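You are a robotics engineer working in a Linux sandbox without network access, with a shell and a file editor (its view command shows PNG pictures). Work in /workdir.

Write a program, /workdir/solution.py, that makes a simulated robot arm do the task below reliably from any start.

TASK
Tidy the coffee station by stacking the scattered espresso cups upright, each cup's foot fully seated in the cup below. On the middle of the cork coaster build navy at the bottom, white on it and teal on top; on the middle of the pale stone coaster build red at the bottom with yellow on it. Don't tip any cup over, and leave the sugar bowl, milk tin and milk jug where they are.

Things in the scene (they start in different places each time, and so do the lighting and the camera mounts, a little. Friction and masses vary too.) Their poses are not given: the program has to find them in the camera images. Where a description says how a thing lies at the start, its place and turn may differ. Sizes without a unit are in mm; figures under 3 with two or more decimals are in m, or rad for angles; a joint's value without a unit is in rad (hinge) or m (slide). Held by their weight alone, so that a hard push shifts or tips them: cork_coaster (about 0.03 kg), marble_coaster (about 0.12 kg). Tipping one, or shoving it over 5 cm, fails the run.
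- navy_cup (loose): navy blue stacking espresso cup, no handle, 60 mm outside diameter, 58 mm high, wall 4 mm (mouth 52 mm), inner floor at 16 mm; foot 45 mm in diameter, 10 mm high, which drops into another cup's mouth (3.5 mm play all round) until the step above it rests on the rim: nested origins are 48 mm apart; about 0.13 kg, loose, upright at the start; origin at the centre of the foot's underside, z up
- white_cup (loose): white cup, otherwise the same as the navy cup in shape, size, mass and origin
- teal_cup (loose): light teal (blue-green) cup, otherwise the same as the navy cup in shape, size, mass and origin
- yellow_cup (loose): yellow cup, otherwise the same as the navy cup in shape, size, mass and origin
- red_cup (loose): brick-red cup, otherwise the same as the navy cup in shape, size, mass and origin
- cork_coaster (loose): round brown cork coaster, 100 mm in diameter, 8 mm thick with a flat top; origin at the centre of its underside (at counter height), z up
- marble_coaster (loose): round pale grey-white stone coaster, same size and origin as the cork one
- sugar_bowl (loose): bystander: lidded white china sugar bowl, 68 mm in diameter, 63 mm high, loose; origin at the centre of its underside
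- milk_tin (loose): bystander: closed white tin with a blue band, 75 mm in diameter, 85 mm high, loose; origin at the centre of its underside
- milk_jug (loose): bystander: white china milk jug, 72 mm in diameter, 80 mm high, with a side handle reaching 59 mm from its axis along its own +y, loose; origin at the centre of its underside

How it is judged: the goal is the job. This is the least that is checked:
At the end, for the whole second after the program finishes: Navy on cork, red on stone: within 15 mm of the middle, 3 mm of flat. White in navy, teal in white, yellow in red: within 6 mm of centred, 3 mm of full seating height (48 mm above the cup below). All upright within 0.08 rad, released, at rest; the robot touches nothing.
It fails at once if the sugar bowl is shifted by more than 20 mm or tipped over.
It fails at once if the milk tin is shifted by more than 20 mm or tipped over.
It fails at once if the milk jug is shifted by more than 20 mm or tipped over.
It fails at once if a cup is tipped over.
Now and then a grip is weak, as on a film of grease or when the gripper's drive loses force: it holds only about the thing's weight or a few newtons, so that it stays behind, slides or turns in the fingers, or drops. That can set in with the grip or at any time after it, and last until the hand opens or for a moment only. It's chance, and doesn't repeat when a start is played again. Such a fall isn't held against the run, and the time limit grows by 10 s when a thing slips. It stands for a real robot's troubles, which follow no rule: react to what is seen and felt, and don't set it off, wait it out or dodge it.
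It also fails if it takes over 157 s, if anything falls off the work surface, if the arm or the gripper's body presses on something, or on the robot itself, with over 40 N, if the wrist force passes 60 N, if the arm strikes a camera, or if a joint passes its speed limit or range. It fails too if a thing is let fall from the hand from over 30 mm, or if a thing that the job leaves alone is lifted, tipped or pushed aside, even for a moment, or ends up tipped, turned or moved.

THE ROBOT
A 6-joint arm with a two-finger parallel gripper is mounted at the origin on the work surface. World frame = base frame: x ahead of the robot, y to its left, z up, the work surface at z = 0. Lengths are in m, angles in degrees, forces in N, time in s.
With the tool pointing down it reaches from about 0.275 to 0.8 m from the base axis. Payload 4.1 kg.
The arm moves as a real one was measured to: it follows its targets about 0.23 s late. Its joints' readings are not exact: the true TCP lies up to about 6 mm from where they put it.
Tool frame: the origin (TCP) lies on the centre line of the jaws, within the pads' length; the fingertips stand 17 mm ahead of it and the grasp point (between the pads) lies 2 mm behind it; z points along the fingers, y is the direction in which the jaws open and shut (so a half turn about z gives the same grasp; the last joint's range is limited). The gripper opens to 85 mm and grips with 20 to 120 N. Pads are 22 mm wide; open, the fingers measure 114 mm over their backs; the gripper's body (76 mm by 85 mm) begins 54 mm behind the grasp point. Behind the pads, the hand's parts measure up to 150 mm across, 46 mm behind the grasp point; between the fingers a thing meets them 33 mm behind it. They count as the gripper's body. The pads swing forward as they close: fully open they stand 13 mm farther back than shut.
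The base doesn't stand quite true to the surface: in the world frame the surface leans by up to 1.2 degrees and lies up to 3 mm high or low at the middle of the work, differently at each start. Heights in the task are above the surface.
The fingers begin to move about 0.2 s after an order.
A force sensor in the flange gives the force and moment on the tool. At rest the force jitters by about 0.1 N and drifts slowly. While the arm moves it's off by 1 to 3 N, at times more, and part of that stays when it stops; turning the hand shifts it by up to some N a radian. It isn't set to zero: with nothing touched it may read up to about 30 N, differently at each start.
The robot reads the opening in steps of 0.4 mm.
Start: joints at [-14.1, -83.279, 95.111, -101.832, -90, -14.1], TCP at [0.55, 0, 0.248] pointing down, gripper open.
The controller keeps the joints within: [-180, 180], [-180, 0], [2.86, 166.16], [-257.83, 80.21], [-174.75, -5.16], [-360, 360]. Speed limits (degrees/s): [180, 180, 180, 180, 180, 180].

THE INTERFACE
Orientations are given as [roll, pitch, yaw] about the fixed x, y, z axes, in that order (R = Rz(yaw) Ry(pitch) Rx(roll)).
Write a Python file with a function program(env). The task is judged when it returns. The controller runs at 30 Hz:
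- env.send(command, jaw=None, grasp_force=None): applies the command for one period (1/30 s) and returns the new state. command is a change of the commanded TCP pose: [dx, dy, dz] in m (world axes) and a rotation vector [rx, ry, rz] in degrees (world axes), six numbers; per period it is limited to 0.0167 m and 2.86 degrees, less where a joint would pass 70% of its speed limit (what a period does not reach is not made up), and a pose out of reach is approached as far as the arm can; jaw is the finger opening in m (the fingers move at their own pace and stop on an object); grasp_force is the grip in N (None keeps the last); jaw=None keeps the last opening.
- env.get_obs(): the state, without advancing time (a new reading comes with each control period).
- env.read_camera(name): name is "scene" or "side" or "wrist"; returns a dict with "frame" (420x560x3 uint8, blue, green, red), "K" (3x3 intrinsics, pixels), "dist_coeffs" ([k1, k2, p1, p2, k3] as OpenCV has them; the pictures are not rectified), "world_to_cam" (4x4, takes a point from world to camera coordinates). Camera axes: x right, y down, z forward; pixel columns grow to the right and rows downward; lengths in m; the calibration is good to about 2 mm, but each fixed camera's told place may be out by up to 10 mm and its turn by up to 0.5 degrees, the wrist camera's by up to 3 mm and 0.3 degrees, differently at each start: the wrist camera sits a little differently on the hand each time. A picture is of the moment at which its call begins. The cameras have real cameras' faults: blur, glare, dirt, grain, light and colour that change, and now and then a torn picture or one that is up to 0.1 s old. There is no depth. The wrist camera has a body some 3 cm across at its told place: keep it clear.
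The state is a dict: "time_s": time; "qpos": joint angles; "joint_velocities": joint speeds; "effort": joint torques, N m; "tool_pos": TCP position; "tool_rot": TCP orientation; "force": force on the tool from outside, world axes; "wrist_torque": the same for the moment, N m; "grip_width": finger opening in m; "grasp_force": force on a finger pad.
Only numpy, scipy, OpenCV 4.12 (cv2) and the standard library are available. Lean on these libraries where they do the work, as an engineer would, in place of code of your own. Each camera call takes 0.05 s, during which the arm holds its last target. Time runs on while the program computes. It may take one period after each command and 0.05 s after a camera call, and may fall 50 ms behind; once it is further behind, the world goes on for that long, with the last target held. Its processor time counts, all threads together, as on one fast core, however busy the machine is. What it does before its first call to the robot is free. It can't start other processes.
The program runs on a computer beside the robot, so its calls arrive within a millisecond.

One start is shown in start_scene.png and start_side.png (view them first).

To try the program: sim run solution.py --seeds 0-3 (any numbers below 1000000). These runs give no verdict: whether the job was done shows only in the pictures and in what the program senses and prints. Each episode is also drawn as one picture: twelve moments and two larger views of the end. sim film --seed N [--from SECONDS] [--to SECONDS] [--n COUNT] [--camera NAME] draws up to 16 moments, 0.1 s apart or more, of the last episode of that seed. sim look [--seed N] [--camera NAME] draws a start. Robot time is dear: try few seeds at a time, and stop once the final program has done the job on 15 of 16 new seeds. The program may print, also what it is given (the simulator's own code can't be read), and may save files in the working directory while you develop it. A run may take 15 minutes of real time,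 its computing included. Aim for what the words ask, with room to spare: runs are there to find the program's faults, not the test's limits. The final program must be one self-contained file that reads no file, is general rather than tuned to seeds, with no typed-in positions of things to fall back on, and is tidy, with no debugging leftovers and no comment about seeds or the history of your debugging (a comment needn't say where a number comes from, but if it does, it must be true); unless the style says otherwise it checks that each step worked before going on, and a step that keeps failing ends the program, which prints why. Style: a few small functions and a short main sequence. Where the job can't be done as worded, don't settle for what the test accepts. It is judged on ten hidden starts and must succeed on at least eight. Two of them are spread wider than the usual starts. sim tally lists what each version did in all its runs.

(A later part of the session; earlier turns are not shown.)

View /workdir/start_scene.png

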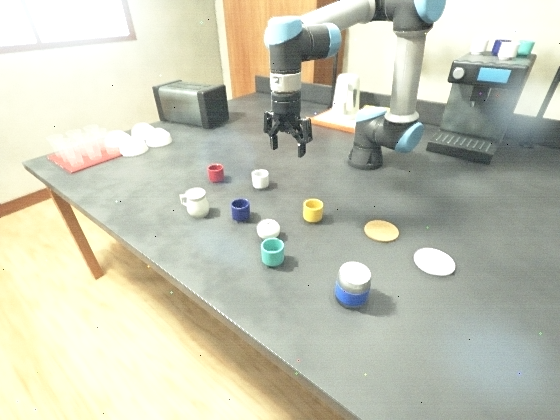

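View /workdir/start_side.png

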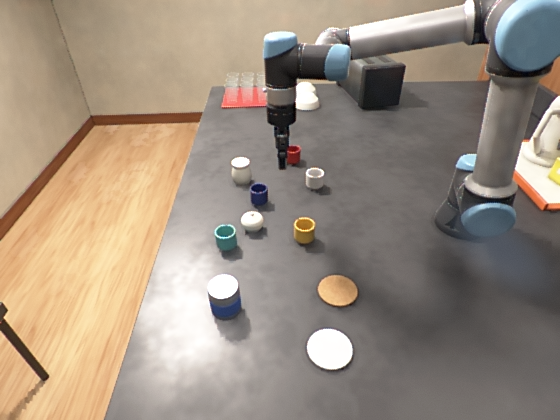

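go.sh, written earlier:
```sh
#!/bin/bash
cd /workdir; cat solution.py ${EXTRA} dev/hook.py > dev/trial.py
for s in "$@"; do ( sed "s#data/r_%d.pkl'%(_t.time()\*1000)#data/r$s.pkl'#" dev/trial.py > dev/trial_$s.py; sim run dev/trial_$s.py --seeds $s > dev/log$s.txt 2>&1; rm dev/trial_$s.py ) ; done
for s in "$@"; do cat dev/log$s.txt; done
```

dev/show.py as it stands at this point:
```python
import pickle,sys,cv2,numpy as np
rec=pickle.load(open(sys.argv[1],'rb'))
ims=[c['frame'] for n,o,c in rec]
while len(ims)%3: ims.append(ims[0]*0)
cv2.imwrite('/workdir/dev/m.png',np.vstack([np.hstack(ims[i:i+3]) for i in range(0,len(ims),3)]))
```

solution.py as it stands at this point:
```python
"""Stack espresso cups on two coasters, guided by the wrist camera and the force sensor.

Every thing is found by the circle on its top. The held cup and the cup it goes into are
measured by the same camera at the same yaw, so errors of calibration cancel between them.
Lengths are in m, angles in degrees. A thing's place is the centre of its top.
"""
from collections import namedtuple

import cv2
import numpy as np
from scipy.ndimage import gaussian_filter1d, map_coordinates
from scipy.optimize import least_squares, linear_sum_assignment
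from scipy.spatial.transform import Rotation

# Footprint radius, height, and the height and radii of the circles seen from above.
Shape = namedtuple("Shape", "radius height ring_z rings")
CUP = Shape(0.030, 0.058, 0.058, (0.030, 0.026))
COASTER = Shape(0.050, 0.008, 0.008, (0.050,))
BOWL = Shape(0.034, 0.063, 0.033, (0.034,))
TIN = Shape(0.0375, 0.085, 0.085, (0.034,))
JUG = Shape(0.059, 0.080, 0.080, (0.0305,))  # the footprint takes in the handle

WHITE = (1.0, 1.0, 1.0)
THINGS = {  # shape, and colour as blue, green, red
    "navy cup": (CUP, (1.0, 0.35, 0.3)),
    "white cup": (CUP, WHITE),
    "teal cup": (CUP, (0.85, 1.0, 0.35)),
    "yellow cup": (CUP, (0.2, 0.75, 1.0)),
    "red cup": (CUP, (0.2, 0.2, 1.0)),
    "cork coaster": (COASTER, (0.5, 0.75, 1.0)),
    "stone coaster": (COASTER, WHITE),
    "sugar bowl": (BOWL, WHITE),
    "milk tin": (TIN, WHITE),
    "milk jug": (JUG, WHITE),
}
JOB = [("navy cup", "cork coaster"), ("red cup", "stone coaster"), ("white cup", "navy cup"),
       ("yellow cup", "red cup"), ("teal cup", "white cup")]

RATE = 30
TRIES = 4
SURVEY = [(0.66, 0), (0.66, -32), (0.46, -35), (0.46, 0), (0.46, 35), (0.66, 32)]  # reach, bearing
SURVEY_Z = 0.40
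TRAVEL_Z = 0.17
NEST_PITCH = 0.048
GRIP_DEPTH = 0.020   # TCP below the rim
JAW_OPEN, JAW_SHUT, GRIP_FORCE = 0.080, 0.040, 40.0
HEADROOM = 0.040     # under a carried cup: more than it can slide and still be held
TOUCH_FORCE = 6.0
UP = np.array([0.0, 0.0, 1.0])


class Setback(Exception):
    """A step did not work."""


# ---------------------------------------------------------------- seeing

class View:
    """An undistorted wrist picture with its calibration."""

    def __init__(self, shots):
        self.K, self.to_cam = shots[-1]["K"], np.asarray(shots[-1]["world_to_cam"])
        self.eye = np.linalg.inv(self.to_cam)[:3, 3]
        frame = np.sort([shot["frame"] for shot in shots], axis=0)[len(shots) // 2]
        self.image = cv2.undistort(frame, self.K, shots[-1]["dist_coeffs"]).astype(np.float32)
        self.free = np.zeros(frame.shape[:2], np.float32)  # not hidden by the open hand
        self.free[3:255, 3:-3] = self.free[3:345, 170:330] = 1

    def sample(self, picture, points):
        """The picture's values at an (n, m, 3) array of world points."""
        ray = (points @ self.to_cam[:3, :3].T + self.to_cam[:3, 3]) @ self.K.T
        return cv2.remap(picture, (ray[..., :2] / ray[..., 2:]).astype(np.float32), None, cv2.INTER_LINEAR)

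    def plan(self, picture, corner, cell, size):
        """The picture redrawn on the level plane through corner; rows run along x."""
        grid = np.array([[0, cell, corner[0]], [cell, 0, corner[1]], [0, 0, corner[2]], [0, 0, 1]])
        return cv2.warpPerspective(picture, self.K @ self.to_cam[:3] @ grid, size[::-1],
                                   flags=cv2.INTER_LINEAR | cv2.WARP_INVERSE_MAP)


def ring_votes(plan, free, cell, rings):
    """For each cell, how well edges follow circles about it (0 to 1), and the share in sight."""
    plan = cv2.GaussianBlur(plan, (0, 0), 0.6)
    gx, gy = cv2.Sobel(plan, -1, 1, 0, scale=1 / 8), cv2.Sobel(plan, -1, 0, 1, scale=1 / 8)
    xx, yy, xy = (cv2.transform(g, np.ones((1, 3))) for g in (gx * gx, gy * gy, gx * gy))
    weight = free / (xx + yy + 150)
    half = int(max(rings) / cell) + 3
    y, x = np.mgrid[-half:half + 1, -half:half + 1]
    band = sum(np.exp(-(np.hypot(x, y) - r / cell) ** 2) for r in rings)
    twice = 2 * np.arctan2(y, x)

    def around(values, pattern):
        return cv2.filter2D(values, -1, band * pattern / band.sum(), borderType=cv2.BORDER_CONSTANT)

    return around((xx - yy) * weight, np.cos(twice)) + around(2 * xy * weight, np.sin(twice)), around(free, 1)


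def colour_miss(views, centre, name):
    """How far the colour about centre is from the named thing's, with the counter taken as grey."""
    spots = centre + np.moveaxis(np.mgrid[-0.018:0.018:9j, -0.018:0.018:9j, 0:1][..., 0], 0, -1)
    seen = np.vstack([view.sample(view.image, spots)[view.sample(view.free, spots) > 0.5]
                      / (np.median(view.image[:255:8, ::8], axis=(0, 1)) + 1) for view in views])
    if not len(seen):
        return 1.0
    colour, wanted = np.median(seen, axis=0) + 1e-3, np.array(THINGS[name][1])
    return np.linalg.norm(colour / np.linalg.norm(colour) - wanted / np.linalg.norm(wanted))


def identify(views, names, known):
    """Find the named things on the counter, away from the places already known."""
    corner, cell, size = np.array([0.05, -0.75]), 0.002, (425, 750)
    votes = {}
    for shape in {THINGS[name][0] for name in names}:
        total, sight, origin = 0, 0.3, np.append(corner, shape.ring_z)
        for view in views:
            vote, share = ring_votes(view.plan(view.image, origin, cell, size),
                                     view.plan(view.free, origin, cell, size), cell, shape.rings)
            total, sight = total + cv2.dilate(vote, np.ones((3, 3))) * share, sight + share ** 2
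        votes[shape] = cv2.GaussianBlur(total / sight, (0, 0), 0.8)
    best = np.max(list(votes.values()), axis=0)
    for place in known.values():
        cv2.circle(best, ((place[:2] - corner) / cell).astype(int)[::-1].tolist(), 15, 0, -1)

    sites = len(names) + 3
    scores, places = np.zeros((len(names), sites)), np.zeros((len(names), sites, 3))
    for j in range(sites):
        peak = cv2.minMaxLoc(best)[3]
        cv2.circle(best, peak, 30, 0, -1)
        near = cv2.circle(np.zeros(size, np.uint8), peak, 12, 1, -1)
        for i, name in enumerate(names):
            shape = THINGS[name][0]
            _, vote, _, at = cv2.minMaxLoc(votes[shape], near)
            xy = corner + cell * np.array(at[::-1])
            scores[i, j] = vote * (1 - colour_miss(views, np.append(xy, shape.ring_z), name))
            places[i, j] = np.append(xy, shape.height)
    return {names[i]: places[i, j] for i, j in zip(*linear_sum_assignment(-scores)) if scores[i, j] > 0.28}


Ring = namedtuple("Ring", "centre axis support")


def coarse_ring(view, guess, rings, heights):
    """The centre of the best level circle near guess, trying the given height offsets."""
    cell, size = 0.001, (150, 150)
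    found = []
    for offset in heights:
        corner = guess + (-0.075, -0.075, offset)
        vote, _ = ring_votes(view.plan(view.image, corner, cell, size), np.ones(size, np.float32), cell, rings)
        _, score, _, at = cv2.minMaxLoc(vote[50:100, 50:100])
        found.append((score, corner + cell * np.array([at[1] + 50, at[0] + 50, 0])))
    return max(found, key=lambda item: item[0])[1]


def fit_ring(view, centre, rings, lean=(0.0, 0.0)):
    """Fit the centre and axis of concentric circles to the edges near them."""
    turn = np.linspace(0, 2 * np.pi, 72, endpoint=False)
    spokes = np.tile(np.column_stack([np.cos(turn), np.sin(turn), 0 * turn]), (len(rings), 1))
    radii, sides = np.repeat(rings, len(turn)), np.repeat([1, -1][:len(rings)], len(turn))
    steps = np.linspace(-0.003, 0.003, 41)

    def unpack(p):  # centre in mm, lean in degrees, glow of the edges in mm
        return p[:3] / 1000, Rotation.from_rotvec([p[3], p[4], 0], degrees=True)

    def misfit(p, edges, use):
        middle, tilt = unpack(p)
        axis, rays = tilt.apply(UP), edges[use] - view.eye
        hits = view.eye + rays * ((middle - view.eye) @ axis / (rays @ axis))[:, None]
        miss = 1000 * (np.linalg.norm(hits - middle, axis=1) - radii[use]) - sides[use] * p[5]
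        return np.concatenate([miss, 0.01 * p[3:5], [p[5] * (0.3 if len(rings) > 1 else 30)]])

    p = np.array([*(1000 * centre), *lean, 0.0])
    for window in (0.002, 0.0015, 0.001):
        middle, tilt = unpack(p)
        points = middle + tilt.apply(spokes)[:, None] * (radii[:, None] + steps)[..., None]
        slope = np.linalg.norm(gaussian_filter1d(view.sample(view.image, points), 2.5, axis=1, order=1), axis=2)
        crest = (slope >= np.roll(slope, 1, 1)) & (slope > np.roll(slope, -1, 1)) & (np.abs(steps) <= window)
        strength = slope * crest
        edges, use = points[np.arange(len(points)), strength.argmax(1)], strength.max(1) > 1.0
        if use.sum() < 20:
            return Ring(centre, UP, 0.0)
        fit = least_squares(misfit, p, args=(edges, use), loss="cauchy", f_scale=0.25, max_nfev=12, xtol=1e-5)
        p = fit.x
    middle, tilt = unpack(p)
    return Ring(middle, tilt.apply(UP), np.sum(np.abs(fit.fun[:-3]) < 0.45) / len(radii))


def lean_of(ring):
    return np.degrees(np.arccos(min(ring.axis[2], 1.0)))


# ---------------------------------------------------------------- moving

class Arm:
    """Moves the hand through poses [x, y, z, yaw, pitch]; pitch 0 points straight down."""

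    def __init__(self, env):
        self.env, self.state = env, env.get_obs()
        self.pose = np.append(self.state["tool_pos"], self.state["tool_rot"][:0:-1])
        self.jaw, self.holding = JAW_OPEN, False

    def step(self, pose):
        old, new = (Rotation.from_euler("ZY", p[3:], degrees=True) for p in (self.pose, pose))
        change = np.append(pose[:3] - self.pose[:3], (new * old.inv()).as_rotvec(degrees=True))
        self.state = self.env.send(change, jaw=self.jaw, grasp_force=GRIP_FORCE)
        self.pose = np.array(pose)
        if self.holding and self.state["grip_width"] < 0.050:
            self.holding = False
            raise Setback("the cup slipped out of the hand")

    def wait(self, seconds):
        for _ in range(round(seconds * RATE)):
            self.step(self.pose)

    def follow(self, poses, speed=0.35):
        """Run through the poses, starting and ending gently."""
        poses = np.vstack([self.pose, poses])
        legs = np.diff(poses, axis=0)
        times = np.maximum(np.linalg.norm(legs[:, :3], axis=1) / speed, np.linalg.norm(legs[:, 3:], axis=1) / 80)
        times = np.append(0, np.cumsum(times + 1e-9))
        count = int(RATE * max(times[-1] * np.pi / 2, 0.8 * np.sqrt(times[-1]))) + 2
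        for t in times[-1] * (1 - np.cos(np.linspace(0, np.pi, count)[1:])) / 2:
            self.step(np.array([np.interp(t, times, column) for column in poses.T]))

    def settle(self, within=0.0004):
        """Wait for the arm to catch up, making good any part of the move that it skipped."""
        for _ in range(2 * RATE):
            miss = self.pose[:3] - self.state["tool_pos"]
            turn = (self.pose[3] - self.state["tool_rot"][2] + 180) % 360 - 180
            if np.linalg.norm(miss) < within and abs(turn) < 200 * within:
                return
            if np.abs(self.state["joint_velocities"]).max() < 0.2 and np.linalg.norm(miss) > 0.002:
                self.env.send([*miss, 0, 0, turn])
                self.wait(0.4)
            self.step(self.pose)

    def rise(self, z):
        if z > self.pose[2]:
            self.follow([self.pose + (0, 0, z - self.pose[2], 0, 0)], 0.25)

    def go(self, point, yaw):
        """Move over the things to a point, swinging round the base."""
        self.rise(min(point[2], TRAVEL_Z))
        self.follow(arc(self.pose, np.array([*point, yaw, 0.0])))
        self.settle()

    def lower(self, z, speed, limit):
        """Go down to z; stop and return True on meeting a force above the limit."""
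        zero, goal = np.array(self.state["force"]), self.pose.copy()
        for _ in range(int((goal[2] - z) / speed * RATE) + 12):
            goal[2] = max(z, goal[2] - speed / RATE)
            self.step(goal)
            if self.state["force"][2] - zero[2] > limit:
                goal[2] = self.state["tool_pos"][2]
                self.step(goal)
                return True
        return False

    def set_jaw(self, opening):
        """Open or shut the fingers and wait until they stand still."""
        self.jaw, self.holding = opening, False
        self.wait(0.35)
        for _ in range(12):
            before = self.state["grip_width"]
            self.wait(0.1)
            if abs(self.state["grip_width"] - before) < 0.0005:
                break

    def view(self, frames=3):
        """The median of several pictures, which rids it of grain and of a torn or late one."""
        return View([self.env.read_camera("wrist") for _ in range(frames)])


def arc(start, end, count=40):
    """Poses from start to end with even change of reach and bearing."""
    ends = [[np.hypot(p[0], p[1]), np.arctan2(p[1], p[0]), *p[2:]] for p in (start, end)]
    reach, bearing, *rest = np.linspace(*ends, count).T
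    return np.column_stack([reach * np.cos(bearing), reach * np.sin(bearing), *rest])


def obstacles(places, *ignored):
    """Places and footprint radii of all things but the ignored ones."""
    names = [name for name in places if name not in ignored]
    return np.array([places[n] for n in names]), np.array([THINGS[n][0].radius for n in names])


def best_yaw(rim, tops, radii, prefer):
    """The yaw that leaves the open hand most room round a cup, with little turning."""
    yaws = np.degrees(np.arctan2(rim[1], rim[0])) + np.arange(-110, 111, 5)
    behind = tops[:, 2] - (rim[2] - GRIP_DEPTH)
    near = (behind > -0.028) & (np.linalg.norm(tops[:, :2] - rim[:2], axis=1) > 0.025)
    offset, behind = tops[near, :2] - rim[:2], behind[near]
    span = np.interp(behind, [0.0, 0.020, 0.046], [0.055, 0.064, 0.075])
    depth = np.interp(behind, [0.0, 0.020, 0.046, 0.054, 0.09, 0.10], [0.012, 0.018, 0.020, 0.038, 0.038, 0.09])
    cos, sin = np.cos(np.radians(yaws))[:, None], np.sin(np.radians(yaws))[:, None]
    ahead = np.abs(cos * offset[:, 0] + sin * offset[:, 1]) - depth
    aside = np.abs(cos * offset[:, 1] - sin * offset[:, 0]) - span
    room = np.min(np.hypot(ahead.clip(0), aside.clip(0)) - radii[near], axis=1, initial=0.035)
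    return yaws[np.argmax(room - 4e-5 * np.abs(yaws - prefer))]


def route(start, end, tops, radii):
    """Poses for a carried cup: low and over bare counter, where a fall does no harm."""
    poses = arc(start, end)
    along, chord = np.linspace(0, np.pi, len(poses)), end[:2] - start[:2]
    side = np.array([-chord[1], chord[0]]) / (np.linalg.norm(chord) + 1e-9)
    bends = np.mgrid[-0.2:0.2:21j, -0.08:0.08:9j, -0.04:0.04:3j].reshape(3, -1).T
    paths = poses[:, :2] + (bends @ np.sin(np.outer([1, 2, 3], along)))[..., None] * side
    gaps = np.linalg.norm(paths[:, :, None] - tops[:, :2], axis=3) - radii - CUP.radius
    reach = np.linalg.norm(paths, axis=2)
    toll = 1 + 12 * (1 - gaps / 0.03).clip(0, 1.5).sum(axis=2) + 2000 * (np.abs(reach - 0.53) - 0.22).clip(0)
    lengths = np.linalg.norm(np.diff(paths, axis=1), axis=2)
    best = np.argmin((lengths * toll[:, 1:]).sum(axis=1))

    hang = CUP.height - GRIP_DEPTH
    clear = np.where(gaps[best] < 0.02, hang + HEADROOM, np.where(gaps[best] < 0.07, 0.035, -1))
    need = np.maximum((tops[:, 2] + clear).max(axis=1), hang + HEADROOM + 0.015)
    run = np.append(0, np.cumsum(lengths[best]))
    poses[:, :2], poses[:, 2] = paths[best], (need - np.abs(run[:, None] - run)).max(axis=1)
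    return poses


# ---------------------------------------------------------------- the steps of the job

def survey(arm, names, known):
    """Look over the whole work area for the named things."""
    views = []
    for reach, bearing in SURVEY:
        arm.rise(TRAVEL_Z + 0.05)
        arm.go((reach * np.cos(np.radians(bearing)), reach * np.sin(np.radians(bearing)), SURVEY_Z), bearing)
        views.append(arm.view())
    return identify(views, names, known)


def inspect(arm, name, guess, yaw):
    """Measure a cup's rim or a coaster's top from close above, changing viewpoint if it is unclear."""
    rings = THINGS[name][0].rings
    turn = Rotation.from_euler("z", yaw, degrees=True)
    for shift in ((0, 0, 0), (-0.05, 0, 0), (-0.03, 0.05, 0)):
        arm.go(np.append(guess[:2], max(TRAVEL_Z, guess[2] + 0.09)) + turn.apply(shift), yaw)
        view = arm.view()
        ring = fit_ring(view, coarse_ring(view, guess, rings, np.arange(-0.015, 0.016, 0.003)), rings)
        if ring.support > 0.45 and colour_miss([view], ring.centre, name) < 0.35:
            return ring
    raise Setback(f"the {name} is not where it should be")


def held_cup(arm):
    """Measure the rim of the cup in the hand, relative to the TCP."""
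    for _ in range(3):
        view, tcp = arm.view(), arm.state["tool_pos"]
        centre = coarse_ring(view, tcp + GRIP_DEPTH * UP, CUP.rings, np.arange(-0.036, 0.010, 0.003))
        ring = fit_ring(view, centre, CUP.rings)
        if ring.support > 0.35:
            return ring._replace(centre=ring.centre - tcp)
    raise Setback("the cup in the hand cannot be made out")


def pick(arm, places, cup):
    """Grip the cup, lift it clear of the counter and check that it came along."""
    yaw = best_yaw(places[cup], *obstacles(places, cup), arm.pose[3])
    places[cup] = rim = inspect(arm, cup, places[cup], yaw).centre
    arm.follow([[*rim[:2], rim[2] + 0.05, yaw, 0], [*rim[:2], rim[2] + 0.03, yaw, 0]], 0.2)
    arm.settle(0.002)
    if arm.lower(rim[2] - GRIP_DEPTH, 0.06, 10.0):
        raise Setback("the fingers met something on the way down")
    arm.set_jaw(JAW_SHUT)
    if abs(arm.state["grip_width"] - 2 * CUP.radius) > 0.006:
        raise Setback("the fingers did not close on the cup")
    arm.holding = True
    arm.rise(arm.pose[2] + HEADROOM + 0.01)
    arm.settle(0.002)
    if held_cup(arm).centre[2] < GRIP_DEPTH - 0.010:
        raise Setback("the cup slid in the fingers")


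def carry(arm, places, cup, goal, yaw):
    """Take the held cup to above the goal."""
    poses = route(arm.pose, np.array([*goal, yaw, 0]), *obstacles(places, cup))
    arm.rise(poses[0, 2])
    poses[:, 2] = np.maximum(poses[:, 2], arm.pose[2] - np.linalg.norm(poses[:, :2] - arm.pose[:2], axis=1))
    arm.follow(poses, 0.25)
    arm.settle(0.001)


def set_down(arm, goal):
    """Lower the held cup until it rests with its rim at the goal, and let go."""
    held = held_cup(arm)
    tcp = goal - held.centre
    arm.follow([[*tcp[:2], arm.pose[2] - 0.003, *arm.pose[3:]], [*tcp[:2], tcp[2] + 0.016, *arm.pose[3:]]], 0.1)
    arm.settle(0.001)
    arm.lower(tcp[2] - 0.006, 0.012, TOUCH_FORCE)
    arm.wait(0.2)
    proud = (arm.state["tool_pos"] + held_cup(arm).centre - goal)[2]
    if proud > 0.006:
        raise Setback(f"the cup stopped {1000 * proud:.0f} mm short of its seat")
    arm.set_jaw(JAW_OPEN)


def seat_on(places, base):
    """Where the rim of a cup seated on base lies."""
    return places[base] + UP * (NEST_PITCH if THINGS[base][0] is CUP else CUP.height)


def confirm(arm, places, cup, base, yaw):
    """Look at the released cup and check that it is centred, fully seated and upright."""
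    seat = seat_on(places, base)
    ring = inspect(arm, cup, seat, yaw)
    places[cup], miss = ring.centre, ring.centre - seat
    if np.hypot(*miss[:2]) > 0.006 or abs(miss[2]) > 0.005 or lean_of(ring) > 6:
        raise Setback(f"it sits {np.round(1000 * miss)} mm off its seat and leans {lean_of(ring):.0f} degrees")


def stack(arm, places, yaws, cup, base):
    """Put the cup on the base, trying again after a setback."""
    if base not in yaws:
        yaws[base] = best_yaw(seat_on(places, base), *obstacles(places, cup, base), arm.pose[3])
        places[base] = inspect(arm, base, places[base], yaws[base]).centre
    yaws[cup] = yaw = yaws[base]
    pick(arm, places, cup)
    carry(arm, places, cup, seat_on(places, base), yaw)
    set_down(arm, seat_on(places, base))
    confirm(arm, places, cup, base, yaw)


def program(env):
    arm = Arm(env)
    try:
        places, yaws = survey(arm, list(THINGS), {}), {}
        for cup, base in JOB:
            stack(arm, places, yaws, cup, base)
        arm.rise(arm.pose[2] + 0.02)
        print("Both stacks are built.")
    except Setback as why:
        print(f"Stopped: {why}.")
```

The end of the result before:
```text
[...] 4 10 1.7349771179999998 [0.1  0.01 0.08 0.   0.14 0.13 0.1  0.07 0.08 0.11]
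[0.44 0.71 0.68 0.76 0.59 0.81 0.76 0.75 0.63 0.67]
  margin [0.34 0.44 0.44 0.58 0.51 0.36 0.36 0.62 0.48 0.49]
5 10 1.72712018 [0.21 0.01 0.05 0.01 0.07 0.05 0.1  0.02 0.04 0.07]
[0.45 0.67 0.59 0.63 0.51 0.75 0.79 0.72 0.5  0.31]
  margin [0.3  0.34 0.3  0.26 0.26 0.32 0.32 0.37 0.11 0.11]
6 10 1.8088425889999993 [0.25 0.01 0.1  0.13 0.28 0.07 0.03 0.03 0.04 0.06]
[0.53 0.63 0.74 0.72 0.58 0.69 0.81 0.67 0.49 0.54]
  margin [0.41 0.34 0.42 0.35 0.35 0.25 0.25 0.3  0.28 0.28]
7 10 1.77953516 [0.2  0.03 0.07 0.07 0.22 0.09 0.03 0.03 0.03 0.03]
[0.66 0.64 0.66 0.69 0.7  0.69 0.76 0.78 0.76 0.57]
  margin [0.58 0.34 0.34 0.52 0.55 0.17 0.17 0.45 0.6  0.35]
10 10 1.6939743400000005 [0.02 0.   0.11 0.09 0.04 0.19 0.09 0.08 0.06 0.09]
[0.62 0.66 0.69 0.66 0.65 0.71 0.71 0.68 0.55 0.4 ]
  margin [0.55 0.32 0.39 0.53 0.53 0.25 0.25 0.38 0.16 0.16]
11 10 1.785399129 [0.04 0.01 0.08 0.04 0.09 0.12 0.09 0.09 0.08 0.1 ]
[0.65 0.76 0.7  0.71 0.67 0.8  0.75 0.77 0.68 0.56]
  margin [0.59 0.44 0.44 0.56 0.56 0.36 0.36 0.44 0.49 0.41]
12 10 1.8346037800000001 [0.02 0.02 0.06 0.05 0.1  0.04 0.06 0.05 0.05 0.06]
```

```bash
cd /workdir; sed -i 's/(1.0, 0.35, 0.3)/(1.0, 0.48, 0.45)/; s/(0.85, 1.0, 0.35)/(0.9, 1.0, 0.42)/; s/(0.2, 0.75, 1.0)/(0.28, 0.77, 1.0)/; s/(0.2, 0.2, 1.0)/(0.3, 0.3, 1.0)/; s/(0.5, 0.75, 1.0)/(0.55, 0.77, 1.0)/' solution.py; time dev/go.sh 4
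```

```text
seed 4: ran (41.26 s, 2.08 s of it while the program computed)
  peaks (forces smoothed over 0.04 s; joint_speed as a share of its limit): {'wrist_N': 6.27, 'joint_speed': 0.4}
  printed:
    12.5 identify navy cup [ 514 -264] white cup [684 -97] teal cup [466 215] yellow cup [518 109] red cup [480 451] cork coaster [664  40] stone coaster [ 392 -270] sugar bowl [730 142] milk tin [716 278] milk jug [ 720 -316]
    15.0 inspect cork coaster yaw 33 d [-1.6 -1.2 -0.2] at [662.4  38.8   7.8] lean [0.2 0.1] sup 1.00 v6
    17.3 inspect navy cup yaw 33 d [-0.6  1.6  2.6] at [ 513.4 -262.4   60.6] lean [-1.3  0.4] sup 0.88 v7
    21.0 held_cup [ 0.5  0.9 17.5] lean [-6.1 -0.5] sup 0.60 v8 w 58.9 f 43
    23.8 held_cup [-0.2  2.  12.7] lean [-7.6 -4. ] sup 0.51 v9 w 58.9 f 43
    26.9 lower touch False above floor 0.0
    27.3 held_cup [ 0.3  0.9 16. ] lean [-6.1 -1.4] sup 0.60 v10 w 58.9 f 43
    29.4 inspect navy cup yaw 33 d [ 1.7 -1.3  1.3] at [664.1  37.5  67.1] lean [ 0.3 -0.4] sup 0.94 v11
    32.0 inspect stone coaster yaw 35 d [-0.3  1.1  2.7] at [ 391.7 -268.9   10.7] lean [0.6 0.6] sup 1.00 v12
    36.2 inspect red cup yaw 33 d [-0.2 -0.9  3.8] at [479.8 451.1  61.8] lean [-2. -2.] sup 0.87 v13
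    40.0 held_cup [-3.6  2.6  9.7] lean [-5.6 -3.9] sup 0.56 v14 w 59.3 f 43
    Stopped: the cup slid in the fingers.
seed 4 drawn, picture: /workdir/pics/film_10_4.png
1 run

real	0m53.347s
user	0m0.044s
sys	0m0.008s
```

```bash
cd /workdir; cat > dev/vis.py <<'E'
import sys,pickle; sys.path.insert(0,'/workdir')
from solution import *
def draw(v,fits,crop=(120,110,420,410),S=2):
    im=cv2.resize(v.image.astype(np.uint8),None,fx=S,fy=S,interpolation=cv2.INTER_CUBIC)
    for rings,(c,ax,sup) in fits:
        a=np.cross([0,1,0],ax);a/=np.linalg.norm(a);b=np.cross(ax,a)
        for r in rings:
            for t in np.linspace(0,6.28,40):
                p=v.K@(v.to_cam[:3]@np.append(c+r*(a*np.cos(t)+b*np.sin(t)),1));p=(p[:2]/p[2]+.5)*S-.5
                cv2.circle(im,(round(p[0]),round(p[1])),1,(255,0,255),-1)
    return im[crop[1]*S:crop[3]*S,crop[0]*S:crop[2]*S].copy()
def sheet(ims,n=3):
    while len(ims)%n: ims.append(ims[0]*0)
    cv2.imwrite('/workdir/dev/m.png',np.vstack([np.hstack(ims[i:i+n]) for i in range(0,len(ims),n)]))
if __name__=='__main__':
    ims=[]
    for a in sys.argv[1:]:
        s,idx=a.split(':'); REC,LOG=pickle.load(open(f'/workdir/dev/data/r{s}.pkl','rb'))
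        for i in map(int,idx.split(',')):
            im=draw(View(REC[i]['shots']),[(a[1],r) for a,r in REC[i]['fits'][-1:]]); cv2.putText(im,f'{s}:{i}',(5,25),0,.8,(0,255,0),2); ims.append(im)
    sheet(ims)
E
python3 dev/vis.py 4:7,8,9,10,13,14
```

View /workdir/dev/m.png

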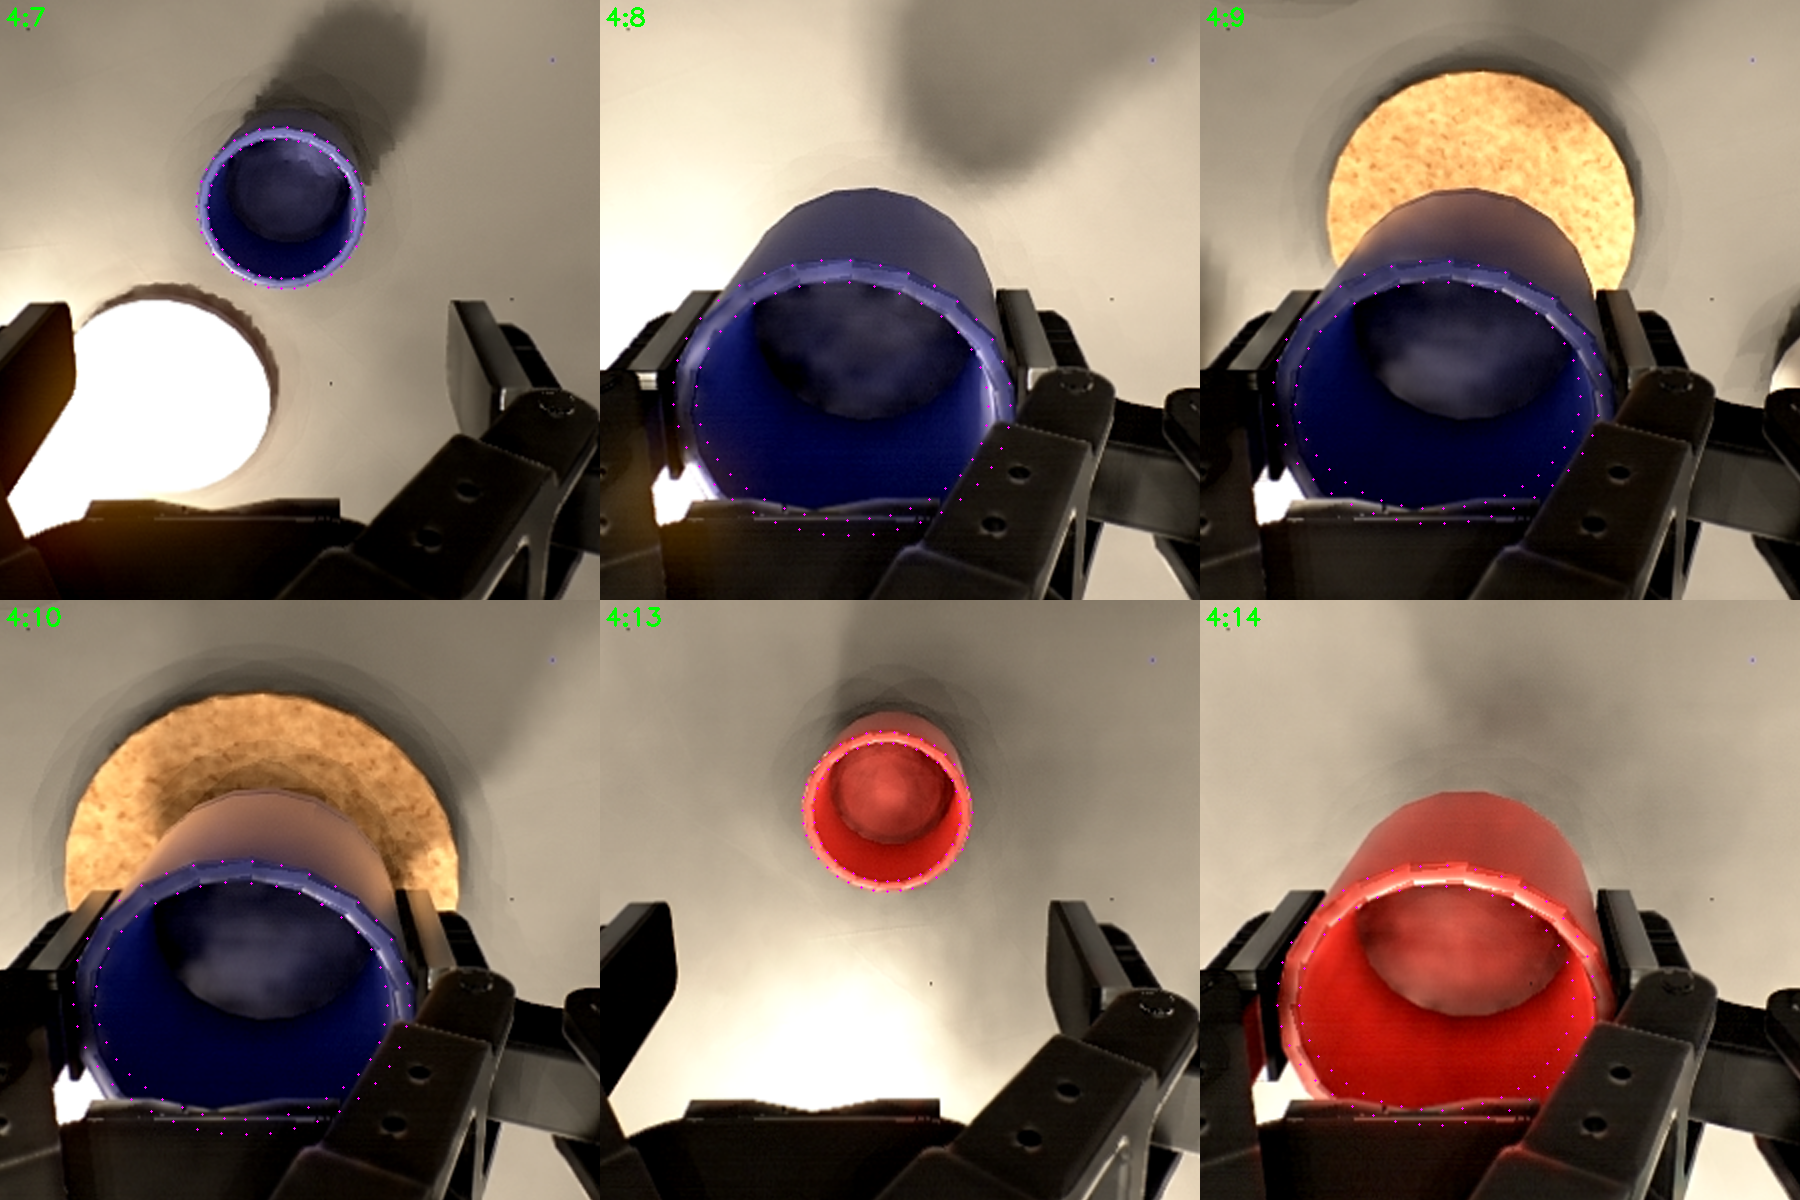

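```bash
cd /workdir; cat > dev/ed.py <<'E'
s=open('solution.py').read()
a=s.index('Ring = namedtuple'); b=s.index('def lean_of')
s=s[:a]+'''Top = namedtuple("Top", "centre axis support")


def outline(view, circles, centre, tilt):
    """The points of a thing's circles that are in sight: (spoke, radius, depth, side) of each."""
    turn = np.linspace(0, 2 * np.pi, 60, endpoint=False)
    spokes = np.tile(np.column_stack([np.cos(turn), np.sin(turn), 0 * turn]), (len(circles), 1))
    radius, depth, side = np.repeat(circles, len(turn), axis=0).T
    points, eye = spokes * radius[:, None] - np.outer(depth, UP), tilt.inv().apply(view.eye - centre)
    at_rim = np.linalg.norm(points + (eye - points) * (depth / (eye[2] + depth))[:, None], axis=1)
    seen = (depth == 0) | (side * (at_rim - radius) > 0.003)
    seen &= view.sample(view.free, centre + tilt.apply(points)[None])[0] > 0.5
    return spokes[seen], radius[seen], depth[seen], side[seen]


def search(view, circles, guess, offsets, leans):
    """The centre and lean, of those offered, at which the circles best follow the picture's edges."""
    edges = cv2.GaussianBlur(edge_field(view.image) * view.free[..., None], (0, 0), 1.0)
    offsets, found = offsets.reshape(3, -1).T, []
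    shifts = (offsets @ view.matrix[:, :3].T).astype(np.float32)
    for lean in leans:
        tilt = Rotation.from_rotvec(lean, degrees=True)
        spokes, radius, depth, _ = outline(view, circles, guess, tilt)
        points = guess + tilt.apply(spokes * radius[:, None] - np.outer(depth, UP))
        dx, dy = (view.pixels(points + 1e-3 * tilt.apply(np.cross(UP, spokes))) - view.pixels(points)).T
        twice = 2 * np.arctan2(dx, -dy)
        rays = (points @ view.matrix[:, :3].T + view.matrix[:, 3]).astype(np.float32)
        u, v, w = (shifts[:, None, k] + rays[:, k] for k in range(3))
        hits = cv2.remap(edges, u / w, v / w, cv2.INTER_NEAREST).reshape(len(offsets), -1)
        scores = hits @ np.column_stack([np.cos(twice), np.sin(twice)]).astype(np.float32).ravel() / len(twice)
        found.append((scores.max(), guess + offsets[scores.argmax()], lean))
    return max(found, key=lambda item: item[0])[1:]


def fit(view, circles, centre, lean):
    """Refine a thing's centre and axis on the edges nearest to its circles."""
    steps = np.linspace(-0.003, 0.003, 41)

    def unpack(p):  # centre in mm, lean in degrees, glow of the edges in mm
        return p[:3] / 1000, Rotation.from_rotvec([p[3], p[4], 0], degrees=True)

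    def misfit(p, edges, radius, depth, side):
        middle, tilt = unpack(p)
        eye, rays = (view.eye - middle) @ tilt.as_matrix(), (edges - view.eye) @ tilt.as_matrix()
        hits = eye[:2] - rays[:, :2] * ((eye[2] + depth) / rays[:, 2])[:, None]
        miss = 1000 * (np.linalg.norm(hits, axis=1) - radius) - side * (depth == 0) * p[5]
        return np.concatenate([miss, 0.02 * p[3:5], [p[5] * (0.3 if len(circles) > 1 else 30)]])

    p = np.array([*(1000 * centre), *lean[:2], 0.0])
    for window in (0.002, 0.0015, 0.001):
        middle, tilt = unpack(p)
        spokes, radius, depth, side = outline(view, circles, middle, tilt)
        points = spokes[:, None] * (radius[:, None] + steps)[..., None] - np.outer(depth, UP)[:, None]
        points = middle + points @ tilt.as_matrix().T
        slope = np.linalg.norm(gaussian_filter1d(view.sample(view.image, points), 2.5, axis=1, order=1), axis=2)
        slope *= (slope >= np.roll(slope, 1, 1)) & (slope > np.roll(slope, -1, 1)) & (np.abs(steps) <= window)
        edges, use = points[np.arange(len(points)), slope.argmax(1)], slope.max(1) > 0.8
        if use.sum() < 20:
            return Top(centre, UP, 0.0)
        result = least_squares(misfit, p, args=(edges[use], radius[use], depth[use], side[use]),
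                               loss="cauchy", f_scale=0.3, max_nfev=12, xtol=1e-6)
        p = result.x
    middle, tilt = unpack(p)
    return Top(middle, tilt.apply(UP), np.sum(np.abs(result.fun[:-3]) < 0.5) / len(radius))


'''+s[b:]
a=s.index('        self.K, self.to_cam = shots'); b=s.index('def colour_miss')
s=s[:a]+'''        shot = shots[-1]
        self.matrix = shot["K"] @ shot["world_to_cam"][:3]
        self.eye = np.linalg.inv(shot["world_to_cam"])[:3, 3]
        frame = np.sort([s["frame"] for s in shots], axis=0)[len(shots) // 2]
        self.image = cv2.undistort(frame, shot["K"], shot["dist_coeffs"]).astype(np.float32)
        self.free = np.zeros(frame.shape[:2], np.float32)  # where the hand does not hide the scene
        self.free[3:255, 3:-3] = self.free[3:312, 160:335] = self.free[3:345, 180:300] = 1

    def pixels(self, points):
        rays = points @ self.matrix[:, :3].T + self.matrix[:, 3]
        return rays[..., :2] / rays[..., 2:]

    def sample(self, picture, points):
        """The picture's values at an (n, m, 3) array of world points."""
        return cv2.remap(picture, self.pixels(points).astype(np.float32), None, cv2.INTER_LINEAR)

    def plan(self, picture, corner, cell, size):
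        """The picture redrawn on the level plane through corner; rows run along x."""
        grid = np.array([[0, cell, corner[0]], [cell, 0, corner[1]], [0, 0, corner[2]], [0, 0, 1]])
        return cv2.warpPerspective(picture, self.matrix @ grid, size[::-1],
                                   flags=cv2.INTER_LINEAR | cv2.WARP_INVERSE_MAP)


def edge_field(picture):
    """Cosine and sine of twice the gradient's angle, fading to zero where there is no edge."""
    picture = cv2.GaussianBlur(picture, (0, 0), 0.6)
    gx, gy = cv2.Sobel(picture, -1, 1, 0, scale=1 / 8), cv2.Sobel(picture, -1, 0, 1, scale=1 / 8)
    xx, yy, xy = (cv2.transform(g, np.ones((1, 3))) for g in (gx * gx, gy * gy, gx * gy))
    power = xx + yy + 150
    return cv2.merge([(xx - yy) / power, 2 * xy / power])


def ring_votes(view, shape, corner, cell, size):
    """For each cell of a map, how well edges follow the shape's top about it, and the share in sight."""
    origin = np.append(corner, shape.top_z)
    edges, free = edge_field(view.plan(view.image, origin, cell, size)), view.plan(view.free, origin, cell, size)
    half = int(shape.circles[0][0] / cell) + 3
    y, x = np.mgrid[-half:half + 1, -half:half + 1]
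    band = sum(np.exp(-(np.hypot(x, y) - r / cell) ** 2) for r, depth, _ in shape.circles if depth == 0)
    twice = 2 * np.arctan2(y, x)

    def around(values, pattern):
        return cv2.filter2D(values * free, -1, band * pattern / band.sum(), borderType=cv2.BORDER_CONSTANT)

    return around(edges[..., 0], np.cos(twice)) + around(edges[..., 1], np.sin(twice)), around(1, 1)


'''+s[b:]
s=s.replace('''        total, sight, origin = 0, 0.3, np.append(corner, shape.ring_z)
        for view in views:
            vote, share = ring_votes(view.plan(view.image, origin, cell, size),
                                     view.plan(view.free, origin, cell, size), cell, shape.rings)
''','''        total, sight = 0, 0.3
        for view in views:
            vote, share = ring_votes(view, shape, corner, cell, size)
''').replace('shape.ring_z','shape.top_z')
a=s.index('# Footprint radius'); b=s.index('WHITE =')
s=s[:a]+'''# Footprint radius, height, height of the top circle, and the circles seen from above, each as
# (radius, depth below the top one, +1 for an outer edge or -1 for an inner one).
Shape = namedtuple("Shape", "radius height top_z circles")
CUP = Shape(0.030, 0.058, 0.058, ((0.0298, 0, 1), (0.0258, 0, -1), (0.0298, 0.048, 1), (0.0258, 0.042, -1)))
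COASTER = Shape(0.050, 0.008, 0.008, ((0.050, 0, 1),))
BOWL = Shape(0.034, 0.063, 0.033, ((0.034, 0, 1),))
TIN = Shape(0.0375, 0.085, 0.085, ((0.034, 0, 1),))
JUG = Shape(0.059, 0.080, 0.080, ((0.0305, 0, 1),))  # the footprint takes in the handle

'''+s[b:]
s=s.replace(", map_coordinates","")
open('solution.py','w').write(s)
E
python3 dev/ed.py; cat > dev/t2.py <<'E'
from vis import *
import time
np.set_printoptions(precision=1,suppress=True,linewidth=170)
REC,LOG=pickle.load(open('/workdir/dev/data/r4.pkl','rb'));ims=[]
for i in (7,8,9,10,13,14,11):
    r=REC[i];v=View(r['shots']);tcp=r['obs']['tool_pos'];T=Rotation.from_euler('z',r['obs']['tool_rot'][2],degrees=True)
    t=time.process_time()
    if i in(7,13,11):
        c,l=search(v,CUP.circles,r['fits'][0][1][0]+[.004,-.005,.003],np.mgrid[-16:16:25j,-16:16:25j,-15:15:11j]/1000,[np.zeros(3)]);base=0;T=Rotation.identity()
    else:
        off=T.apply(np.mgrid[-12:12:19j,-4:4:7j,-34:8:22j].reshape(3,-1).T/1000).T
        c,l=search(v,CUP.circles,tcp+UP*.02,off,[T.apply([0,a,0]) for a in range(-24,25,4)]);base=tcp
    t1=time.process_time()
    f=fit(v,CUP.circles,c,l);print(i,T.inv().apply(c-base)*1000,l,T.inv().apply(f.centre-base)*1000,np.degrees(T.inv().apply(f.axis)[:2]),round(f.support,2),t1-t,time.process_time()-t1)
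    ims.append(draw(v,[(CUP.circles,f)]))
sheet(ims[:6])
E
python3 - <<'E'
s=open('/workdir/dev/vis.py').read()
s=s.replace("for r in rings:","for r,d,_ in rings:").replace("v.K@(v.to_cam[:3]@np.append(c+r","(v.matrix@np.append(c-d*ax+r").replace("[(a[1],r) for","[(a[0],r) for")
open('/workdir/dev/vis.py','w').write(s)
E
cd dev; python3 t2.py
```

View /workdir/dev/m.png

```text
7 [ 513.4 -262.    60.6] [0. 0. 0.] [ 513.7 -262.3   61.4] [0.3 0.6] 0.84 0.05168397999999996 0.11522980000000005
8 [ 0.  0. 18.] [0. 0. 0.] [ 1.3  0.2 21.2] [0.9 0.3] 0.83 0.12725250999999993 0.06187113000000011
9 [ 1.3  0.  22. ] [0. 0. 0.] [ 1.3  0.2 21.4] [1.1 0.5] 0.82 0.09763726999999989 0.06162910999999993
10 [ 2.7  0.  24. ] [0. 0. 0.] [ 1.5  0.2 21.6] [1.1 0.5] 0.8 0.10788397999999977 0.03588159000000024
13 [479.8 451.4  61.8] [0. 0. 0.] [479.5 451.1  60.8] [0.2 0.1] 0.81 0.05195079999999974 0.045236870000000096
14 [ 0.  0. 20.] [0. 0. 0.] [-0.6  0.1 18.2] [ 0.3 -0.1] 0.86 0.11061210999999993 0.06348085999999986
11 [664.1  37.8  70.1] [0. 0. 0.] [664.4  37.7  68.2] [0.3 1.3] 0.87 0.05190314000000029 0.07324324000000004
```

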